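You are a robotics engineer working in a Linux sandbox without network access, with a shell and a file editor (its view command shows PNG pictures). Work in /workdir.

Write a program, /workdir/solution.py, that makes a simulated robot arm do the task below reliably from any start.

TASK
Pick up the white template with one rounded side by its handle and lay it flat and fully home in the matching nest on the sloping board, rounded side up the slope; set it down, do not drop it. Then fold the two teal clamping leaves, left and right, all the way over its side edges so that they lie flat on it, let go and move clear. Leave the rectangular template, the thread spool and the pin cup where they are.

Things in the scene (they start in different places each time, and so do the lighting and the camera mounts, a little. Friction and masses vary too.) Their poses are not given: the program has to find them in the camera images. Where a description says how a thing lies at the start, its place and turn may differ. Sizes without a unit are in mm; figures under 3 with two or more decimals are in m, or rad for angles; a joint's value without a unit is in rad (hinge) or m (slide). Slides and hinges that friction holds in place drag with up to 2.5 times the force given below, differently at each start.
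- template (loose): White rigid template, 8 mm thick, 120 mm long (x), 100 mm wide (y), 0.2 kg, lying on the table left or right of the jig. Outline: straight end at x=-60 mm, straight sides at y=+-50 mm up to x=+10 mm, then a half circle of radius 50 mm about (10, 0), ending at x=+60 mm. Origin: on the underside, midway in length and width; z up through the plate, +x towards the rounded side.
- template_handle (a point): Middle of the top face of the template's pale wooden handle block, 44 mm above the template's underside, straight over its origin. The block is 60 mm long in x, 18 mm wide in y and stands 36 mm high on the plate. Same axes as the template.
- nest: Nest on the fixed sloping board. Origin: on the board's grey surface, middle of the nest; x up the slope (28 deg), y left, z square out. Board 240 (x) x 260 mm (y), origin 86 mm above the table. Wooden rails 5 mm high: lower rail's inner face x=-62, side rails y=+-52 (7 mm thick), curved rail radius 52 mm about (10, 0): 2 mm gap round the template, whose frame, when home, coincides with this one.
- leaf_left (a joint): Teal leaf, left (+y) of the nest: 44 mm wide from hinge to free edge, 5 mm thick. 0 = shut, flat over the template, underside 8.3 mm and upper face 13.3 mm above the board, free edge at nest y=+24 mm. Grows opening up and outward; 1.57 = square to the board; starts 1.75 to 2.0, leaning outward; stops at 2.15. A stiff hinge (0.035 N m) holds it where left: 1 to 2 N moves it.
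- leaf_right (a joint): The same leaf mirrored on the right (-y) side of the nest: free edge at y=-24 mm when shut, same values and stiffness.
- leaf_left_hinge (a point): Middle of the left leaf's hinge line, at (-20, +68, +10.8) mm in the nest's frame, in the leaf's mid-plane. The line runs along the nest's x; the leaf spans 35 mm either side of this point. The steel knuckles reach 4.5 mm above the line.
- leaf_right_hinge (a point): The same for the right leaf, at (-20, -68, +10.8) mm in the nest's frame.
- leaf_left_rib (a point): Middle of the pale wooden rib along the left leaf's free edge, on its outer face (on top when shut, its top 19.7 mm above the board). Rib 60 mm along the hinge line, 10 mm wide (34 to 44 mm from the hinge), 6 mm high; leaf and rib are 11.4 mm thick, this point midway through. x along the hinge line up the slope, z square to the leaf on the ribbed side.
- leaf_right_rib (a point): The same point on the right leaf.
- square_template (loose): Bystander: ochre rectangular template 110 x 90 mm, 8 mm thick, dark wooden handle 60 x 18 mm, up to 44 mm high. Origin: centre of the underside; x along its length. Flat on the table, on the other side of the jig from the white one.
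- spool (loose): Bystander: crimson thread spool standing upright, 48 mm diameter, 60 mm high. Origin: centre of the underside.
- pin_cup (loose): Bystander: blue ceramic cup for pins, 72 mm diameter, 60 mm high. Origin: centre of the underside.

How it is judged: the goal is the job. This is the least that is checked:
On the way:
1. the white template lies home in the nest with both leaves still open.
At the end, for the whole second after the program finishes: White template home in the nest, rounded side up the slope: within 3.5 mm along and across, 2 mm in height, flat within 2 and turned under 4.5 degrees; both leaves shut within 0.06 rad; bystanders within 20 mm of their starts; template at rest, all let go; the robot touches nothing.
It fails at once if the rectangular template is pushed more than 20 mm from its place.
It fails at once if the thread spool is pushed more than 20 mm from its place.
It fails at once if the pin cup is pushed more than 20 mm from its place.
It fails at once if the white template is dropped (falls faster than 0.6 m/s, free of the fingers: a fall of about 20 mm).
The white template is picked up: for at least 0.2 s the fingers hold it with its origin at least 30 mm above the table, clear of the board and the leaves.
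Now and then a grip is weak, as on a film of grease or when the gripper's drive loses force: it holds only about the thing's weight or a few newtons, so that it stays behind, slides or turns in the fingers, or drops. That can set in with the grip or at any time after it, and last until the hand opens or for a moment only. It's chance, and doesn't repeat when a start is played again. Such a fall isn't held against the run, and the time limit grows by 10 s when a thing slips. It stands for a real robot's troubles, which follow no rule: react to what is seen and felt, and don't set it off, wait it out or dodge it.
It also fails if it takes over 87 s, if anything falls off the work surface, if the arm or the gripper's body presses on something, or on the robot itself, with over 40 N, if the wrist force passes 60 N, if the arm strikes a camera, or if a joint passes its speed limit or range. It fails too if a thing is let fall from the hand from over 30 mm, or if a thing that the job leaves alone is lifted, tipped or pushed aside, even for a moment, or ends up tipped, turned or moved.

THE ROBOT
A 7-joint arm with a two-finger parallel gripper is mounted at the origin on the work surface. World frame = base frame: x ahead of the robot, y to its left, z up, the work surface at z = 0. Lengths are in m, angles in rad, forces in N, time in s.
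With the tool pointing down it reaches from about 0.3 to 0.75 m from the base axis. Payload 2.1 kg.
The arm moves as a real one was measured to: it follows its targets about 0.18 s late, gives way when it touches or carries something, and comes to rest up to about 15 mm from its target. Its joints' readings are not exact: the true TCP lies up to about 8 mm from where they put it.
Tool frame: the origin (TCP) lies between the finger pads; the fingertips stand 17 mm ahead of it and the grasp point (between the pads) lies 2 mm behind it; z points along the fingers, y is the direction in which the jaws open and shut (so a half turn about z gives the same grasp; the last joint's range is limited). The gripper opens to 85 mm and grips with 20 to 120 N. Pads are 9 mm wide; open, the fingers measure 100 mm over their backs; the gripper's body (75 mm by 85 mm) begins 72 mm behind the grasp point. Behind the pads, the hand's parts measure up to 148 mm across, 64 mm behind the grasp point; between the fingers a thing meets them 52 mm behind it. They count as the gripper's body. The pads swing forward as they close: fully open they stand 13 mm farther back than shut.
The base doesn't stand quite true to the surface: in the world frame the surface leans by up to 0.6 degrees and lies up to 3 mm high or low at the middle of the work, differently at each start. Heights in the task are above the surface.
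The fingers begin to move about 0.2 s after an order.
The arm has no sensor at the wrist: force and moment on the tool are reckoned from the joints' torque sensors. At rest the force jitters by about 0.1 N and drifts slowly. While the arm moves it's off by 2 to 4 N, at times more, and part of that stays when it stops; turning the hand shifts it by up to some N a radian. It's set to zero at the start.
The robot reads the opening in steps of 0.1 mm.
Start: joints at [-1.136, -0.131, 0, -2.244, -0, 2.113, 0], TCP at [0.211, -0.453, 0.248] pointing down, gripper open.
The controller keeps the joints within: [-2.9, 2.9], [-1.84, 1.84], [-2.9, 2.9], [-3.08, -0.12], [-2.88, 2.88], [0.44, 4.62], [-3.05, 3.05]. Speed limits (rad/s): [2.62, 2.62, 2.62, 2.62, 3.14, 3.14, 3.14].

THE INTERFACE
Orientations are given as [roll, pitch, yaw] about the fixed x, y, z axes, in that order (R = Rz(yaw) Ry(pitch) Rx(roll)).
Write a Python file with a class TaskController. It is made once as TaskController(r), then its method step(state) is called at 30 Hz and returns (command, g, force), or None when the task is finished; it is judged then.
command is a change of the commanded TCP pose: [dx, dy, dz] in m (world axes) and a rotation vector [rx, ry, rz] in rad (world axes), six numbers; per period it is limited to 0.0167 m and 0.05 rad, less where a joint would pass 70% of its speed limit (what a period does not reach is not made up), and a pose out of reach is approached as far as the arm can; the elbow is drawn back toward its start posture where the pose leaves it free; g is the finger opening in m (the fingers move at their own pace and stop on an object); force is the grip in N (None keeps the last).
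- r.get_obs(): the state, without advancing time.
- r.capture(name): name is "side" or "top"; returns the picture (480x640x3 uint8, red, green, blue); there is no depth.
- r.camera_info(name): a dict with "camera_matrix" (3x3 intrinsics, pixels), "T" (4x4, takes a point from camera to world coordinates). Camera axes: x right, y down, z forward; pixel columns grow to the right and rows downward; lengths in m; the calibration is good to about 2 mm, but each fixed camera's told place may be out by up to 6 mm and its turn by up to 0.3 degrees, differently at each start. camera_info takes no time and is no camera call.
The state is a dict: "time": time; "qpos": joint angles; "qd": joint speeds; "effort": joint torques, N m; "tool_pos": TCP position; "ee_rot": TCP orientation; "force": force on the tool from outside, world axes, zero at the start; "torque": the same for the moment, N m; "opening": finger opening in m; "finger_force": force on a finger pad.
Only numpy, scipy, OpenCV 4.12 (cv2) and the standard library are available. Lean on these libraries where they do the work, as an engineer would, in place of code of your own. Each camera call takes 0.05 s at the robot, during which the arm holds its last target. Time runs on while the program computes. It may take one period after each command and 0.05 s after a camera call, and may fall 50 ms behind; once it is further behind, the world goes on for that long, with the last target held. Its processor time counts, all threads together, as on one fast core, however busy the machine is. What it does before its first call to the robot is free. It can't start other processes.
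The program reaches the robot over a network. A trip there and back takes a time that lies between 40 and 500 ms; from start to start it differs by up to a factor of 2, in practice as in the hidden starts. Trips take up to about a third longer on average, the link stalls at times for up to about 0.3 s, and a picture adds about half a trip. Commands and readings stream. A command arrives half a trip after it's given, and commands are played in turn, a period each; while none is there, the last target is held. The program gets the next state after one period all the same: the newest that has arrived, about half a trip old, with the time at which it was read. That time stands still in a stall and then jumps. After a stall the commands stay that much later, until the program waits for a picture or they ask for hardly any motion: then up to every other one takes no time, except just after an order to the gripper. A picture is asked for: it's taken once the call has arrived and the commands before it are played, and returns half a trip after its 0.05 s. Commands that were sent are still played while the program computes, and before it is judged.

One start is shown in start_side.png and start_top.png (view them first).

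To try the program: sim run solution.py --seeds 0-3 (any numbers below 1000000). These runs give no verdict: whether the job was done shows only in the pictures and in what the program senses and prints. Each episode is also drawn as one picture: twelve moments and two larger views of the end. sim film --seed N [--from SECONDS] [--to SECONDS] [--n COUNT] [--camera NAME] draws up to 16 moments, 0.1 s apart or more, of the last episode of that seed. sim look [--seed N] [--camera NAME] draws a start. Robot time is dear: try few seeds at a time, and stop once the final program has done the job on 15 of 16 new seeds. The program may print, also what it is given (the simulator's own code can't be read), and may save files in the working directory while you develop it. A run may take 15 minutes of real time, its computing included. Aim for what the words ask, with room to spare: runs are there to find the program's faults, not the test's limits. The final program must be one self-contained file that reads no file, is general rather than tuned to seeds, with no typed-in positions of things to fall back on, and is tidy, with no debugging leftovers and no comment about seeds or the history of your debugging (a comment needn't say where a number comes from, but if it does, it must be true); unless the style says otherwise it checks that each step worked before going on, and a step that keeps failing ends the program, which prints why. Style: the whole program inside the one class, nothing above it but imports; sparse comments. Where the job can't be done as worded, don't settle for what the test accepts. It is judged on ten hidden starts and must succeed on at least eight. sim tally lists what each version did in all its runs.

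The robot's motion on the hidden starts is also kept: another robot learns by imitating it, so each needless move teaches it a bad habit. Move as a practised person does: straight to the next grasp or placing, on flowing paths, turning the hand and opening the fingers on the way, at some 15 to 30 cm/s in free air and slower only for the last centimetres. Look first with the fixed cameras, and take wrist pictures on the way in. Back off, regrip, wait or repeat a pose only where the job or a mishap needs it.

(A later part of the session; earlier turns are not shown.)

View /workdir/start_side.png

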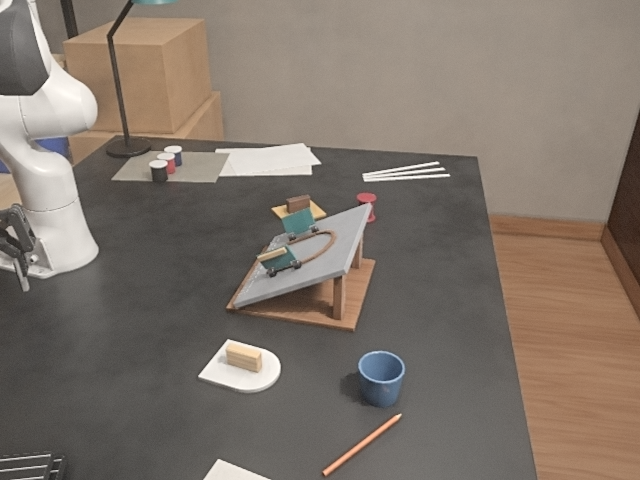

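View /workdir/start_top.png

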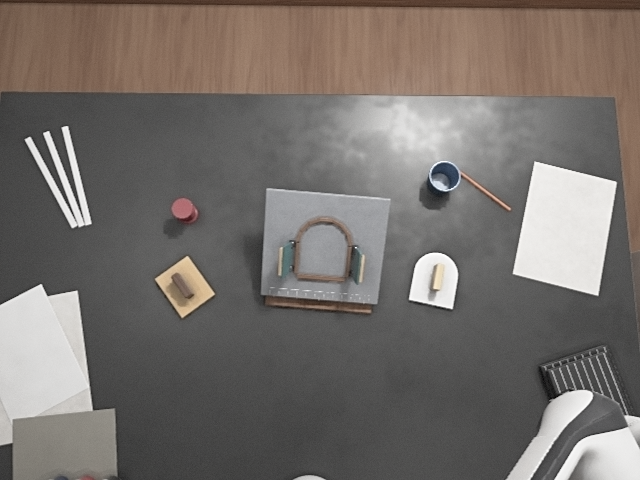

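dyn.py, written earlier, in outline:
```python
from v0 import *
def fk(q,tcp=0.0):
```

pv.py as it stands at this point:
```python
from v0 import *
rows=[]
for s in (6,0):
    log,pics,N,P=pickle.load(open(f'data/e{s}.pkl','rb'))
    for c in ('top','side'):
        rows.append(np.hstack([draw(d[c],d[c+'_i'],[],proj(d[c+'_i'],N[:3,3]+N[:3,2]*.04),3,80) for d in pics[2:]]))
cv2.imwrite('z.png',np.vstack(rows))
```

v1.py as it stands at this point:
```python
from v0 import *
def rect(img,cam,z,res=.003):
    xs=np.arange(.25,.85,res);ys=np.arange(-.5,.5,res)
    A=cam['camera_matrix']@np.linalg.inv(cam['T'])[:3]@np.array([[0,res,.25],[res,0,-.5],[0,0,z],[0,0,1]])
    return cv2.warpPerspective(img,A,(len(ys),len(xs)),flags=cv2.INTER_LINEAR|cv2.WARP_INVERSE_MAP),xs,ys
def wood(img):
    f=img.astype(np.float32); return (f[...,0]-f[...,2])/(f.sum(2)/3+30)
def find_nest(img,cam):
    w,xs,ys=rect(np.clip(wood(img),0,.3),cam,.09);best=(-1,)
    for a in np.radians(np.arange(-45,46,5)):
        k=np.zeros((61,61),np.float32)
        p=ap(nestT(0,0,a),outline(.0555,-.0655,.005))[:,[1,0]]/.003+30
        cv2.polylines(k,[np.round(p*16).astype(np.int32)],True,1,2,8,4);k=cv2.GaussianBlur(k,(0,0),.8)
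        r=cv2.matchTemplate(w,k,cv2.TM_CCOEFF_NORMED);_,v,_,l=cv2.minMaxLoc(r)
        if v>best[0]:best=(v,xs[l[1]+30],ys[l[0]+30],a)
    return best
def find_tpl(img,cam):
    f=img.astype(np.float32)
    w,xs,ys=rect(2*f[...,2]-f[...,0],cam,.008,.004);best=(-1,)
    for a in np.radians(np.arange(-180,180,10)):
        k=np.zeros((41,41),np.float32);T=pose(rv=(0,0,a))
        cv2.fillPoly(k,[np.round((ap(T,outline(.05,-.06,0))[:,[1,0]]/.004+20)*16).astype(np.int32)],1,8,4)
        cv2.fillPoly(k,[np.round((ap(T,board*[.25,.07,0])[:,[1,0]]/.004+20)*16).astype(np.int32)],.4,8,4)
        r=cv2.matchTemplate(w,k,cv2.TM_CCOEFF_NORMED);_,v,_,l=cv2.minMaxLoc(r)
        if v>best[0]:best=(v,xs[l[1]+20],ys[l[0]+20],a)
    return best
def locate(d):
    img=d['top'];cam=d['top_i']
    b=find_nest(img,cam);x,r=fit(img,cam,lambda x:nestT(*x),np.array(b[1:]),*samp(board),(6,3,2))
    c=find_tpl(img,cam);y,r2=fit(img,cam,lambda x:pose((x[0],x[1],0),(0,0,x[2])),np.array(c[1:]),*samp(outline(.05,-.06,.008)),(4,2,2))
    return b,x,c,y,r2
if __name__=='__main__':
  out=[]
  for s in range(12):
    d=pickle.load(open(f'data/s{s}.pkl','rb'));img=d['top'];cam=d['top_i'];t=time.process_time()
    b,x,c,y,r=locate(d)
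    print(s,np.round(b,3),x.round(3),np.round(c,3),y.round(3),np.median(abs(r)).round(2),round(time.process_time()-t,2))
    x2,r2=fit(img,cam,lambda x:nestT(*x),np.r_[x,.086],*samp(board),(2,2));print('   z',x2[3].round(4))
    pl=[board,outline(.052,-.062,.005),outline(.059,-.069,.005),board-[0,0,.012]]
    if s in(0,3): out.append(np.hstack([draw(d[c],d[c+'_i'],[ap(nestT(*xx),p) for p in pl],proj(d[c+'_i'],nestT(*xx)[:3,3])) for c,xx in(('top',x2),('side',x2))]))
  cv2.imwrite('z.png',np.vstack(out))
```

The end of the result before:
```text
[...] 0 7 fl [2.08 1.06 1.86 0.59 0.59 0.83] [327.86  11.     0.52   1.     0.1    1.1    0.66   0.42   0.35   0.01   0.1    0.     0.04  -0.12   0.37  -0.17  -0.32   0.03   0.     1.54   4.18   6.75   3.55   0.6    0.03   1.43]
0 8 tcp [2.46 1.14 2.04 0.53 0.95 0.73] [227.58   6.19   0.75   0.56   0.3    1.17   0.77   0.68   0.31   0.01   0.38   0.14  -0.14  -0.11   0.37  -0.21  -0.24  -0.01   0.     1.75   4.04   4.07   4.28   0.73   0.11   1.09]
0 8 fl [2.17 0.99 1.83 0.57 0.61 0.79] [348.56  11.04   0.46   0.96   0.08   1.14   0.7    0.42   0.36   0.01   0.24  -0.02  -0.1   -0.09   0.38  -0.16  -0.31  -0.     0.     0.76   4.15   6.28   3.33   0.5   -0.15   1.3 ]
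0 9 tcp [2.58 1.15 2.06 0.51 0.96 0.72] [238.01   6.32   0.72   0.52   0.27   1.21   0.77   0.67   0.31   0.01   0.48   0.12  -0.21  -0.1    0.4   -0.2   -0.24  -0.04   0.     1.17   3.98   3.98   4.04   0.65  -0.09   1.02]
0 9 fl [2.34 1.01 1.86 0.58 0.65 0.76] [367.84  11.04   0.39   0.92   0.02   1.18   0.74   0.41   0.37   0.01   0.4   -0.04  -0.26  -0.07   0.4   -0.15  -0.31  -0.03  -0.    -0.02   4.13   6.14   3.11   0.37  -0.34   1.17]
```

```bash
cd /workdir; python - <<'E'
from dyn import *
import scipy; print(scipy.__version__)
for s in (6,0):
    log,pics,N,P=pickle.load(open(f'data/e{s}.pkl','rb'));q0=log[0][3]['qpos'];A=[];B=[]
    for i in range(30,640):
        q=log[i][3]['qpos'];J=fk(q,.174)[1];n=np.linalg.svd(J)[2][-1];n*=np.sign(n[0]);A.append(n@(q0-q));B.append(n@log[i][3]['qd'])
    A=np.array(A);B=np.array(B);print(A@B/(A@A),np.corrcoef(A,B)[0,1]);print(np.c_[A,B*10][::25].T)
E
cat > solution.py <<'E'
from collections import deque

import cv2
import numpy as np
from scipy.optimize import least_squares
from scipy.spatial import ConvexHull
from scipy.spatial.transform import Rotation


class TaskController:
    """Lays the white template in its nest, nose first, then folds both leaves over it."""

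    class Failed(Exception):
        pass

    DT = 1 / 30
    SLOPE = np.radians(28)
    NEST_HEIGHT = 0.086
    GRASP_HEIGHT = 0.036
    LEAN = np.radians(8)  # the hand leans back so that the top camera sees the template's nose
    DIP = np.radians(7)  # nose-down pitch on entering the nest
    FINGERTIP = 0.017
    GRIP = 60.0

    # Arm model: modified DH (a, d, alpha), joint and flange stiffness, joint friction.
    LINKS = ((0, 0.333, 0), (0, 0, -90), (0, 0.316, 90), (0.0825, 0, 90),
             (-0.0825, 0.384, -90), (0, 0, 90), (0.088, 0.107, 90))
    JOINT_STIFFNESS = np.diag([40.0, 30, 50, 25, 35, 25, 10])
    FLANGE_STIFFNESS = np.diag([400.0, 400, 400, 15, 15, 15])
    FRICTION = np.array([0.55, 1.0, 0.4, 1.0, 0.7, 0.35, 0.4])

    def __init__(self, r):
        cv2.setNumThreads(1)
        self.r = r
        self.rng = np.random.default_rng(0)
        self.plate = self.prism(self.outline(0.05, -0.06), 0, 0.008)
        self.template = [self.plate, self.box((-0.03, -0.009, 0.008), (0.03, 0.009, 0.044))]
        self.board = self.box((-0.12, -0.13, -0.012), (0.12, 0.13, 0))
        self.leaf = [self.box((-0.035, -0.044, -0.0025), (0.035, -0.004, 0.0025)),
                     self.box((-0.03, -0.044, 0.0025), (0.03, -0.034, 0.0085))]
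        self.hand = [self.box((-0.009, -0.026, -0.04), (0.009, 0.026, 0.017)),
                     self.box((-0.02, -0.065, -0.09), (0.02, 0.065, -0.03)),
                     self.box((-0.04, -0.045, -0.18), (0.04, 0.045, -0.075)),
                     self.box((-0.06, -0.06, -0.38), (0.07, 0.08, -0.175))]
        self.grasp = self.pose((0, 0, self.GRASP_HEIGHT), (0, -self.LEAN, 0)) @ self.pose(turn=(np.pi, 0, 0))
        self.images, self.cameras, self.leaf_angles = {}, {}, {}
        self.plan = self.job()

    def step(self, state):
        self.state = state
        try:
            return next(self.plan, None)
        except self.Failed as why:
            print("Stopped:", why)
            return None

    # ---- geometry ----

    @staticmethod
    def pose(place=(0, 0, 0), turn=(0, 0, 0)):
        T = np.eye(4)
        T[:3, :3] = Rotation.from_rotvec(turn).as_matrix()
        T[:3, 3] = place
        return T

    @staticmethod
    def apply(T, points):
        return points @ T[:3, :3].T + T[:3, 3]

    @staticmethod
    def outline(radius, heel):
        arc = np.linspace(-np.pi / 2, np.pi / 2, 21)
        return np.vstack([(heel, -radius), np.c_[0.01 + radius * np.cos(arc), radius * np.sin(arc)], (heel, radius)])

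    @staticmethod
    def prism(polygon, bottom, top):
        """A convex solid: points along its edges, their directions, and its face planes."""
        low, high = (np.c_[polygon, np.full(len(polygon), z)] for z in (bottom, top))
        edges = [edge for ring in (low, high) for edge in zip(ring, np.roll(ring, -1, 0))]
        edges += [(low[i], high[i]) for i in (range(4) if len(polygon) == 4 else (0, -1))]
        points, directions = [], []
        for a, b in edges:
            length = np.linalg.norm(b - a)
            n = max(1, round(length / (0.004 if length < 0.15 else 0.008)))
            points.append(a + np.outer((np.arange(n) + 0.5) / n, b - a))
            directions.append(np.tile((b - a) / length, (n, 1)))
        planes = np.unique(ConvexHull(np.vstack([low, high])).equations.round(7), axis=0)
        return np.vstack(points), np.vstack(directions), planes

    def box(self, a, b):
        return self.prism(np.array([(a[0], a[1]), (b[0], a[1]), (b[0], b[1]), (a[0], b[1])]), a[2], b[2])

    def leaf_pose(self, side, angle):
        hinge = self.pose((-0.02, side * 0.068, 0.0108), (0, 0, 0 if side > 0 else np.pi))
        return self.nest @ hinge @ self.pose(turn=(-angle, 0, 0))

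    def tool(self):
        return self.pose(self.state["tool_pos"], Rotation.from_euler("xyz", self.state["ee_rot"]).as_rotvec())

    # ---- vision ----

    def look(self, *names):
        for name in names:
            self.images[name] = self.r.capture(name).astype(np.float32)
        self.state = self.r.get_obs()

    def project(self, name, points):
        K, T = self.cameras[name]
        p = (points - T[:3, 3]) @ T[:3, :3] @ K.T
        return p[:, :2] / p[:, 2:]

    def obstacles(self):
        things = [(self.board, self.nest)] + [(part, self.tool()) for part in self.hand]
        return things + [(part, self.leaf_pose(*leaf)) for leaf in self.leaf_angles.items() for part in self.leaf]

    def visible_edges(self, name, parts, T, obstacles):
        points, directions = (np.vstack([part[i] for part in parts]) for i in (0, 1))
        for (_, _, planes), S in [(part, T) for part in parts] + obstacles:
            start = self.apply(np.linalg.inv(S) @ T, points)
            ray = self.apply(np.linalg.inv(S), self.cameras[name][1][:3, 3]) - start
            rate = ray / np.linalg.norm(ray, axis=1, keepdims=True) @ planes[:, :3].T + 1e-12
            reach = -(start @ planes[:, :3].T + planes[:, 3]) / rate
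            inside = np.where(rate > 0, reach, np.inf).min(1) - np.where(rate < 0, reach, 0).max(1).clip(0)
            points, directions = points[inside < 3e-4], directions[inside < 3e-4]
        return points, directions

    def profiles(self, edges, T, span):
        """Edge strength across each model edge, and how the edge shifts (px) with a small move of T."""
        offsets = np.arange(-span - 0.5, span + 0.6, 0.25)
        strengths, shifts = [], []
        for name, (points, directions) in edges.items():
            if not len(points):
                continue
            pixels = self.project(name, self.apply(T, points))
            along = self.project(name, self.apply(T, points + 1e-4 * directions)) - pixels
            normals = along[:, ::-1] * (-1, 1) / np.linalg.norm(along, axis=1, keepdims=True)
            slope = np.stack([((self.project(name, self.apply(T, points + 1e-4 * axis)) - pixels) * normals).sum(1)
                              for axis in np.eye(3)], 1) / 1e-4
            shifts.append(np.c_[slope, np.cross(points, slope)])
            grid = pixels[:, None] + offsets[:, None] * normals[:, None]
            tangents = normals[:, None, ::-1] * (-1, 1)
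            colours = sum(cv2.remap(self.images[name], (grid + k * tangents).astype(np.float32), None, cv2.INTER_CUBIC)
                          for k in (-1, 0, 1)) / 3
            strengths.append(np.linalg.norm(colours[:, 4:] - colours[:, :-4], axis=2))
        if not strengths:
            return np.zeros((1, len(offsets) - 4), np.float32), np.zeros((1, 6))
        return np.vstack(strengths), np.vstack(shifts)

    def fit(self, parts, guess, sigma, names, obstacles=()):
        """Fits a solid's edges to the pictures; returns its pose and the share of its edges that match."""
        sigma = np.array(sigma)
        edges = {name: self.visible_edges(name, parts, guess, list(obstacles)) for name in names}
        span = 20
        strength, shifts = self.profiles(edges, guess, span)
        strength = np.sqrt(strength.clip(0, 60))
        strength -= cv2.GaussianBlur(strength, (0, 1), 12, sigmaY=0.01)
        rows = np.arange(len(strength)) * strength.shape[1]
        moves = self.rng.normal(size=(2500, 6)) * sigma
        for blur, spread in ((4, 0.3), (3, 0.15), (2, 0.07), (1, 0)):
            table = cv2.GaussianBlur(strength, (0, 1), blur, sigmaY=0.01).ravel()
            columns = ((moves @ shifts.T + span) * 4 + 0.5).clip(0, 8 * span).astype(int)
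            score = table[rows + columns].sum(1) - ((moves / sigma) ** 2).sum(1)
            best = moves[np.argsort(-score)[:15]]
            moves = np.repeat(best, 60, 0) + self.rng.normal(size=(900, 6)) * sigma * spread
        move = best[0]
        offsets = np.arange(-2, 2.1, 0.25)
        for i in range(4):
            T = guess @ self.pose(move[:3], move[3:])
            if i == 0:
                edges = {name: self.visible_edges(name, parts, T, list(obstacles)) for name in names}
            strength, shifts = self.profiles(edges, T, 2)
            peaks = (strength >= cv2.dilate(strength, np.ones((1, 5)))) & (abs(offsets) < 2)
            peaks = peaks * strength * np.exp(-offsets ** 2 / 2)
            found = offsets[peaks.argmax(1)]
            weight = np.sqrt((peaks.max(1) / 30).clip(0, 1)) / 0.4
            A = np.vstack([shifts * weight[:, None], np.diag(1 / sigma)])
            b = np.r_[found * weight, -move / sigma]
            change = least_squares(lambda x: A @ x - b, np.zeros(6), lambda x: A.copy(), loss="soft_l1", x_scale=sigma, ftol=1e-4).x
            move = move + change
        match = (abs(found - shifts @ change) < 0.6) & (peaks.max(1) > 8)
        return guess @ self.pose(move[:3], move[3:]), match.sum() / max(len(match), 60)

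    def match_outline(self, channel, plane, extent, yaws, draw):
        """Best (x, y, yaw) of a drawn shape in the top picture, rectified to a plane."""
        K, T = self.cameras["top"]
        cell, half = 0.004, 21
        (x0, x1), (y0, y1) = extent
        grid = np.array([(cell, 0, x0), (0, cell, y0), (0, 0, 0), (0, 0, 1)])
        flat = cv2.warpPerspective(channel, K @ (np.linalg.inv(T) @ plane)[:3] @ grid,
                                   (round((x1 - x0) / cell), round((y1 - y0) / cell)), flags=cv2.INTER_LINEAR | cv2.WARP_INVERSE_MAP)
        shape = np.zeros((8 * half + 1,) * 2, np.float32)
        draw(shape, lambda polygon: [np.round(4 * (polygon / cell + half)).astype(np.int32)])
        shape = cv2.GaussianBlur(shape, (0, 0), 2)
        results = []
        for yaw in yaws:
            turn = cv2.getRotationMatrix2D((4 * half, 4 * half), -yaw, 1) / 4
            kernel = cv2.warpAffine(shape, turn, (2 * half + 1,) * 2)
            _, score, _, (u, v) = cv2.minMaxLoc(cv2.matchTemplate(flat, kernel, cv2.TM_CCOEFF_NORMED))
            results.append((score, x0 + (u + half) * cell, y0 + (v + half) * cell, np.radians(yaw)))
        return max(results)[1:]

    def find_nest(self):
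        for name in ("top", "side"):
            info = self.r.camera_info(name)
            self.cameras[name] = np.array(info["camera_matrix"]), np.array(info["T"])
        image = self.images["top"]
        wood = ((image[..., 0] - image[..., 2]) / (image.mean(2) + 30)).clip(0, 0.3)
        rails = self.outline(0.0555, -0.0655) * (np.cos(self.SLOPE), 1)
        x, y, yaw = self.match_outline(wood, self.pose((0, 0, self.NEST_HEIGHT + 0.005)), ((0.25, 0.9), (-0.45, 0.45)),
                                       range(-48, 49, 6), lambda im, px: cv2.polylines(im, px(rails), True, 1, 7))
        tilt = self.pose(turn=(0, -self.SLOPE, 0))
        guess = self.pose((x, y, self.NEST_HEIGHT), (0, 0, yaw)) @ tilt
        for sigma in ((0.005, 0.005, 0.003, 0.03, 0.002, 0.06), (0.002, 0.002, 0.004, 0.006, 0.006, 0.01)):
            seen, match = self.fit([self.board], guess, sigma, ["top"])
            eye = self.cameras["top"][1][:3, 3]
            place = eye + (seen[:3, 3] - eye) * (self.NEST_HEIGHT - eye[2]) / (seen[2, 3] - eye[2])
            guess = self.pose(place, (0, 0, np.arctan2(-seen[0, 1], seen[1, 1]))) @ tilt
        self.nest = guess
        from_side, side_match = self.fit([self.board], self.nest, (0.007, 0.007, 0.007, 0.006, 0.006, 0.006), ["side"])
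        # Re-seat both cameras on the board, so that they agree with each other about the nest.
        for name, T in (("top", seen), ("side", from_side)):
            K, camera = self.cameras[name]
            self.cameras[name] = K, self.nest @ np.linalg.inv(T) @ camera
        return match, side_match

    def leaf_angle(self, side, obstacles):
        angles = np.arange(-0.04, 2.2, 0.04)
        scores = []
        for angle in angles:
            T = self.leaf_pose(side, angle)
            edges = {name: self.visible_edges(name, self.leaf, T, obstacles) for name in self.cameras}
            strength = np.sqrt(self.profiles(edges, T, 2)[0].clip(0, 60))
            scores.append((strength[:, 7:10].mean(1) - strength.mean(1) / 2).sum())
        return angles[np.argmax(scores)]

    def search_template(self, plane, extent):
        def draw(im, px):
            cv2.fillPoly(im, px(self.outline(0.05, -0.06)), 1)
            cv2.fillPoly(im, px(np.array([(-0.03, -0.009), (0.03, -0.009), (0.03, 0.009), (-0.03, 0.009)])), 0.4)

        image = self.images["top"]
        x, y, yaw = self.match_outline(2 * image[..., 2] - image[..., 0], plane @ self.pose((0, 0, 0.008)),
                                       extent, range(-180, 180, 10), draw)
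        return plane @ self.pose((x, y, 0), (0, 0, yaw))

    def job(self):
        yield
E
cat > tv.py <<'E'
import pickle,sys,time,numpy as np,cv2
from solution import TaskController as C, Rotation
np.set_printoptions(precision=2,suppress=True,linewidth=200)
class R:
    def __init__(s,d):s.d=d
    def capture(s,n):return s.d[n]
    def camera_info(s,n):return s.d[n+'_i']
    def get_obs(s):
        d=s.d
        return d['st'] if 'st' in d else dict(tool_pos=d['T'][:3,3],ee_rot=Rotation.from_matrix(d['T'][:3,:3]).as_euler('xyz'))
def vec(T): return np.r_[T[:3,3]*1e3,np.degrees(Rotation.from_matrix(T[:3,:3]).as_rotvec())]
def show(c,name,items,ctr,S=4,W=55):
    u=np.round(c.project(name,ctr[None])[0]);im=cv2.resize(cv2.getRectSubPix(c.images[name].astype(np.uint8),(2*W+1,2*W+1),tuple(map(float,u))),None,fx=S,fy=S,interpolation=cv2.INTER_CUBIC)[...,::-1].copy()
    for parts,T,ob in items:
        for p in c.project(name,c.apply(T,c.visible_edges(name,parts,T,ob)[0])): cv2.circle(im,tuple(np.round(((p-u+W+.5)*S-.5)).astype(int).tolist()),1,(0,0,255),-1)
    return im
if __name__=='__main__':
  for s in range(12):
    c=C(R(pickle.load(open(f'data/s{s}.pkl','rb'))));c.look('top','side');t=time.process_time();m=c.find_nest();t1=time.process_time()
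    g=c.search_template(np.eye(4),((.2,.85),(-.55,.55)));T,q=c.fit(c.template,g,(.004,.004,.001,.004,.004,.1),['top'],c.obstacles());t2=time.process_time()
    a=[c.leaf_angle(k,[]) for k in(1,-1)];t3=time.process_time()
    print(s,vec(c.nest),np.array(m),[vec(np.linalg.inv(c.nest)@c.cameras[n][1]@np.linalg.inv(c.r.camera_info(n)['T'])@c.nest) for n in('top','side')],'\n   ',vec(T),round(q,2),np.array(a),np.diff([t,t1,t2,t3]))
  rows=[]
  for s in (6,0):
    log,pics,N,P=pickle.load(open(f'data/e{s}.pkl','rb'));c=C(R(pics[0]));c.look('top','side');c.find_nest();c.leaf_angles={k:c.leaf_angle(k,[]) for k in(1,-1)};ims=[]
    for i,d in enumerate(pics[2:]):
        c.r=R(d);c.look('top','side');g=c.tool()@np.linalg.inv(c.pose((0,0,.037),(np.pi,0,0))) if i<3 else c.nest
        for k in range(3):
            t=time.process_time();T,q=c.fit(c.template,g,(.008,.005,.006,.02,.04,.02),['top','side'],c.obstacles())
            print(s,i,vec(np.linalg.inv(c.nest)@T),vec(np.linalg.inv(g)@T),round(q,2),round(time.process_time()-t,3))
        ims.append(np.vstack([show(c,n,[(c.template,T,c.obstacles())]+[(c.leaf,c.leaf_pose(*l),[(p,T) for p in c.template]) for l in c.leaf_angles.items()],T[:3,3]) for n in('top','side')]))
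    rows.append(np.hstack(ims))
  cv2.imwrite('z.png',np.vstack(rows))
E
OMP_NUM_THREADS=1 OPENBLAS_NUM_THREADS=1 python tv.py
```

View /workdir/z.png

```text
1.16.1
-0.09272016624325148 0.21478699402200097
[[-0.   -0.03 -0.1  -0.15 -0.21 -0.25 -0.29 -0.32 -0.34 -0.35 -0.36 -0.36 -0.39 -0.38 -0.19 -0.24 -0.37 -0.41 -0.48 -0.53 -0.57 -0.59 -0.62 -0.65 -0.67]
 [ 0.18  0.53  0.92  0.66  0.55  0.48  0.34  0.25  0.15  0.1   0.11  0.05  0.77  0.72  0.39  0.81  0.73  0.76  0.09  0.49  0.34  0.76  0.02  0.15  0.89]]
-0.023448423313349002 0.6924558428939717
[[-0.01 -0.03 -0.29 -0.3  -0.48 -0.65 -0.78 -0.8  -0.86 -0.9  -1.   -1.08 -1.13 -1.24 -1.15 -1.06 -0.75 -0.73 -0.7  -0.68 -0.68 -0.69 -0.69 -0.7  -0.6 ]
 [ 0.48  0.97  3.84  2.63  2.05  1.5   1.13  0.72  0.48  0.36  0.3   0.18  1.13 -1.22 -0.55 -0.74 -0.06 -0.27 -0.01  0.02  0.22  0.15  0.03 -0.01  0.28]]
0 [636.44   2.44  86.    -3.4  -27.86 -13.64] [0.9  0.82] [array([-0.48,  0.12, -1.74, -0.48,  0.34,  0.26]), array([ 6.77, -1.92, -3.48, -0.44, -0.46,  0.11])] 
    [491.42 393.84   0.53   1.3    0.3   40.17] 0.91 [1.84 1.76] [0.13 0.1  0.23]
1 [554.3   95.41  86.     3.15 -27.88  12.64] [0.81 0.85] [array([ 1.17, -0.14,  3.71, -0.37,  0.26,  0.2 ]), array([-2.79,  5.1 ,  8.65, -0.24, -0.75,  0.19])] 
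    [518.33 296.71   8.48   0.41   0.72 -15.37] 0.89 [1.84 1.96] [0.11 0.08 0.23]
2 [544.4  -62.42  86.    -2.92 -27.9  -11.72] [0.77 0.72] [array([-1.21, -0.09, -3.6 , -0.1 ,  0.48,  0.06]), array([-5.18,  8.84, -5.11,  0.02, -0.55, -0.81])] 
    [531.52 314.15   3.92   0.93   1.13 -44.28] 0.91 [1.8  1.88] [0.1  0.08 0.22]
3 [520.28   3.21  86.     0.57 -28.     2.3 ] [0.73 0.92] [array([ 0.06, -0.  ,  0.17,  0.1 , -0.02, -0.05]), array([  5.97, -10.24,  10.48,   0.06,   0.84,   0.14])] 
    [527.24 283.51   2.6    0.59  -0.18 -29.46] 0.9 [1.8  1.76] [0.11 0.08 0.23]
4 [607.03 -29.58  86.    -2.95 -27.9  -11.85] [0.86 0.83] [array([ 1.66, -0.18,  5.94, -0.14, -0.06,  0.07]), array([ 1.44,  1.16, -0.47, -0.09, -0.58, -0.19])] 
    [525.72 314.78   4.77   0.83  -0.09 -23.43] 0.91 [1.88 1.92] [0.11 0.08 0.23]
5 [661.31 -37.39  86.    -1.57 -27.97  -6.3 ] [0.94 0.84] [array([ 1.52,  0.03,  6.29, -0.24,  0.71,  0.13]), array([ 3.26, -6.93,  1.21, -0.94, -0.17, -0.12])] 
    [ 494.61 -348.65    2.41   -2.61    0.21  -38.54] 0.92 [1.76 1.88] [0.11 0.09 0.23]
6 [558.66 -18.77  86.    -0.84 -27.99  -3.36] [0.8 0.8] [array([ 0.21, -0.  ,  0.58, -0.16,  0.26,  0.09]), array([-4.03, -8.13,  0.89, -0.07, -0.22,  0.37])] 
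    [ 541.95 -350.79    7.96   -0.59    0.13  -12.24] 0.93 [1.88 1.92] [0.11 0.09 0.23]
7 [611.45  26.02  86.    -1.9  -27.96  -7.62] [1.   0.91] [array([ 0.3 , -0.08,  1.17, -0.26, -0.34,  0.14]), array([ 5.77, -5.98, -3.01, -0.5 ,  0.42,  0.34])] 
    [518.53 356.13   5.3    0.34  -0.77  40.84] 0.92 [1.88 1.8 ] [0.11 0.08 0.22]
8 [603.16  23.45  86.     1.98 -27.95   7.93] [0.83 0.67] [array([-0.09, -0.  , -0.28,  0.09,  0.45, -0.05]), array([ 2.11, -3.95,  3.88, -0.08, -0.51, -0.41])] 
    [ 487.37 -331.87    9.55   -0.1    -0.15  -18.43] 0.87 [1.92 1.96] [0.12 0.09 0.24]
9 [580.63 -27.43  86.     1.9  -27.96   7.61] [0.78 0.73] [array([ 0.26,  0.04,  0.81,  0.29,  0.37, -0.16]), array([12.18, -6.17, -1.41, -0.45, -0.58, -0.37])] 
    [ 544.89 -279.43    2.8    -1.48    1.45   54.03] 0.93 [1.92 1.84] [0.11 0.09 0.24]
10 [608.36   2.61  86.    -2.47 -27.93  -9.92] [0.8  0.82] [array([ 1.12, -0.15,  3.48, -0.37,  0.31,  0.2 ]), array([ 5.04, -6.72, -5.03, -0.47, -0.62,  0.08])] 
    [466.75 307.53  10.67   0.18  -0.07  36.63] 0.86 [0.08 1.8 ] [0.11 0.07 0.23]
11 [614.83 -44.6   86.    -3.24 -27.87 -13.01] [0.84 0.79] [array([ 1.06, -0.08,  3.83, -0.07,  0.62,  0.04]), array([-3.95, -6.39,  3.97, -0.14,  0.06,  0.03])] 
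    [ 465.98 -319.07   11.09   -0.1    -0.02  -33.48] 0.81 [1.88 2.  ] [0.1  0.09 0.24]
6 0 [-1.46 -0.08 73.74  1.32  2.05  0.19] [-0.48 -0.43  2.84  0.93  0.52 -0.02] 0.73 0.044
6 0 [-1.38 -0.13 73.81  1.29  2.05  0.17] [-0.4  -0.48  2.91  0.89  0.52 -0.05] 0.7 0.045
6 0 [-1.42 -0.11 73.75  1.22  2.05  0.06] [-0.43 -0.46  2.86  0.83  0.52 -0.16] 0.71 0.049
6 1 [-0.36 -3.15 33.93  0.43  0.65 -0.17] [-0.58 -0.93  3.49  0.64  0.6  -0.05] 0.71 0.046
6 1 [-0.33 -3.14 33.93  0.36  0.65  0.06] [-0.55 -0.92  3.49  0.57  0.6   0.18] 0.71 0.045
6 1 [-0.26 -3.19 33.96  0.39  0.64 -0.02] [-0.47 -0.97  3.52  0.6   0.59  0.11] 0.71 0.045
6 2 [ 3.13 -3.49  5.04  0.72  0.07 -0.17] [-1.03 -4.31  5.51  0.64  0.79  1.41] 0.72 0.039
6 2 [ 3.11 -3.52  5.25  0.7  -0.01 -0.14] [-1.05 -4.35  5.72  0.61  0.71  1.44] 0.76 0.045
6 2 [ 3.18 -3.53  5.13  0.66 -0.24 -0.2 ] [-0.97 -4.35  5.6   0.59  0.47  1.38] 0.74 0.039
6 3 [-0.96  0.51 -0.02  0.88  0.31  1.14] [-0.96  0.51 -0.02  0.88  0.31  1.14] 0.71 0.047
6 3 [-1.05  0.5  -0.05  0.8   0.32  1.11] [-1.05  0.5  -0.05  0.8   0.32  1.11] 0.7 0.049
6 3 [-1.28  0.41 -0.05  0.82  0.27  1.27] [-1.28  0.41 -0.05  0.82  0.27  1.27] 0.71 0.044
0 0 [-3.74  1.25 73.21  0.45  0.29 -3.11] [-2.96  1.35 -0.32  1.09 -0.88 -3.38] 0.79 0.063
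0 0 [-3.78  1.35 73.12  0.41  0.26 -2.96] [-3.    1.44 -0.41  1.05 -0.91 -3.23] 0.79 0.05
0 0 [-3.73  1.24 73.2   0.42  0.31 -2.9 ] [-2.95  1.33 -0.33  1.06 -0.86 -3.17] 0.79 0.048
0 1 [-2.61 -0.55 29.83  0.19 -0.58 -4.31] [-3.19  0.95 -0.32  0.3  -0.59 -4.09] 0.85 0.044
0 1 [-2.63 -0.51 29.79  0.16 -0.56 -4.28] [-3.21  1.   -0.36  0.27 -0.58 -4.06] 0.85 0.043
0 1 [-2.55 -0.62 29.87  0.22 -0.52 -4.27] [-3.13  0.88 -0.28  0.32 -0.54 -4.05] 0.85 0.044
0 2 [-2.35 -0.76  3.29  1.24  2.46 -4.39] [-7.18  0.29  2.29  1.11  3.26 -3.83] 0.81 0.043
0 2 [-2.31 -1.41  2.5   1.94  0.73 -1.02] [-7.15 -0.36  1.5   1.84  1.54 -0.46] 0.76 0.041
0 2 [-2.41 -0.85  3.27  1.2   2.46 -4.26] [-7.25  0.19  2.27  1.07  3.27 -3.7 ] 0.79 0.041
0 3 [-2.05  1.74  0.08  1.33  0.03 -4.63] [-2.05  1.74  0.08  1.33  0.03 -4.63] 0.77 0.045
0 3 [-2.03  1.57  0.16  1.19  0.09 -3.87] [-2.03  1.57  0.16  1.19  0.09 -3.87] 0.77 0.045
0 3 [-1.97  1.27  0.13  1.29  0.01 -2.34] [-1.97  1.27  0.13  1.29  0.01 -2.34] 0.75 0.044
```

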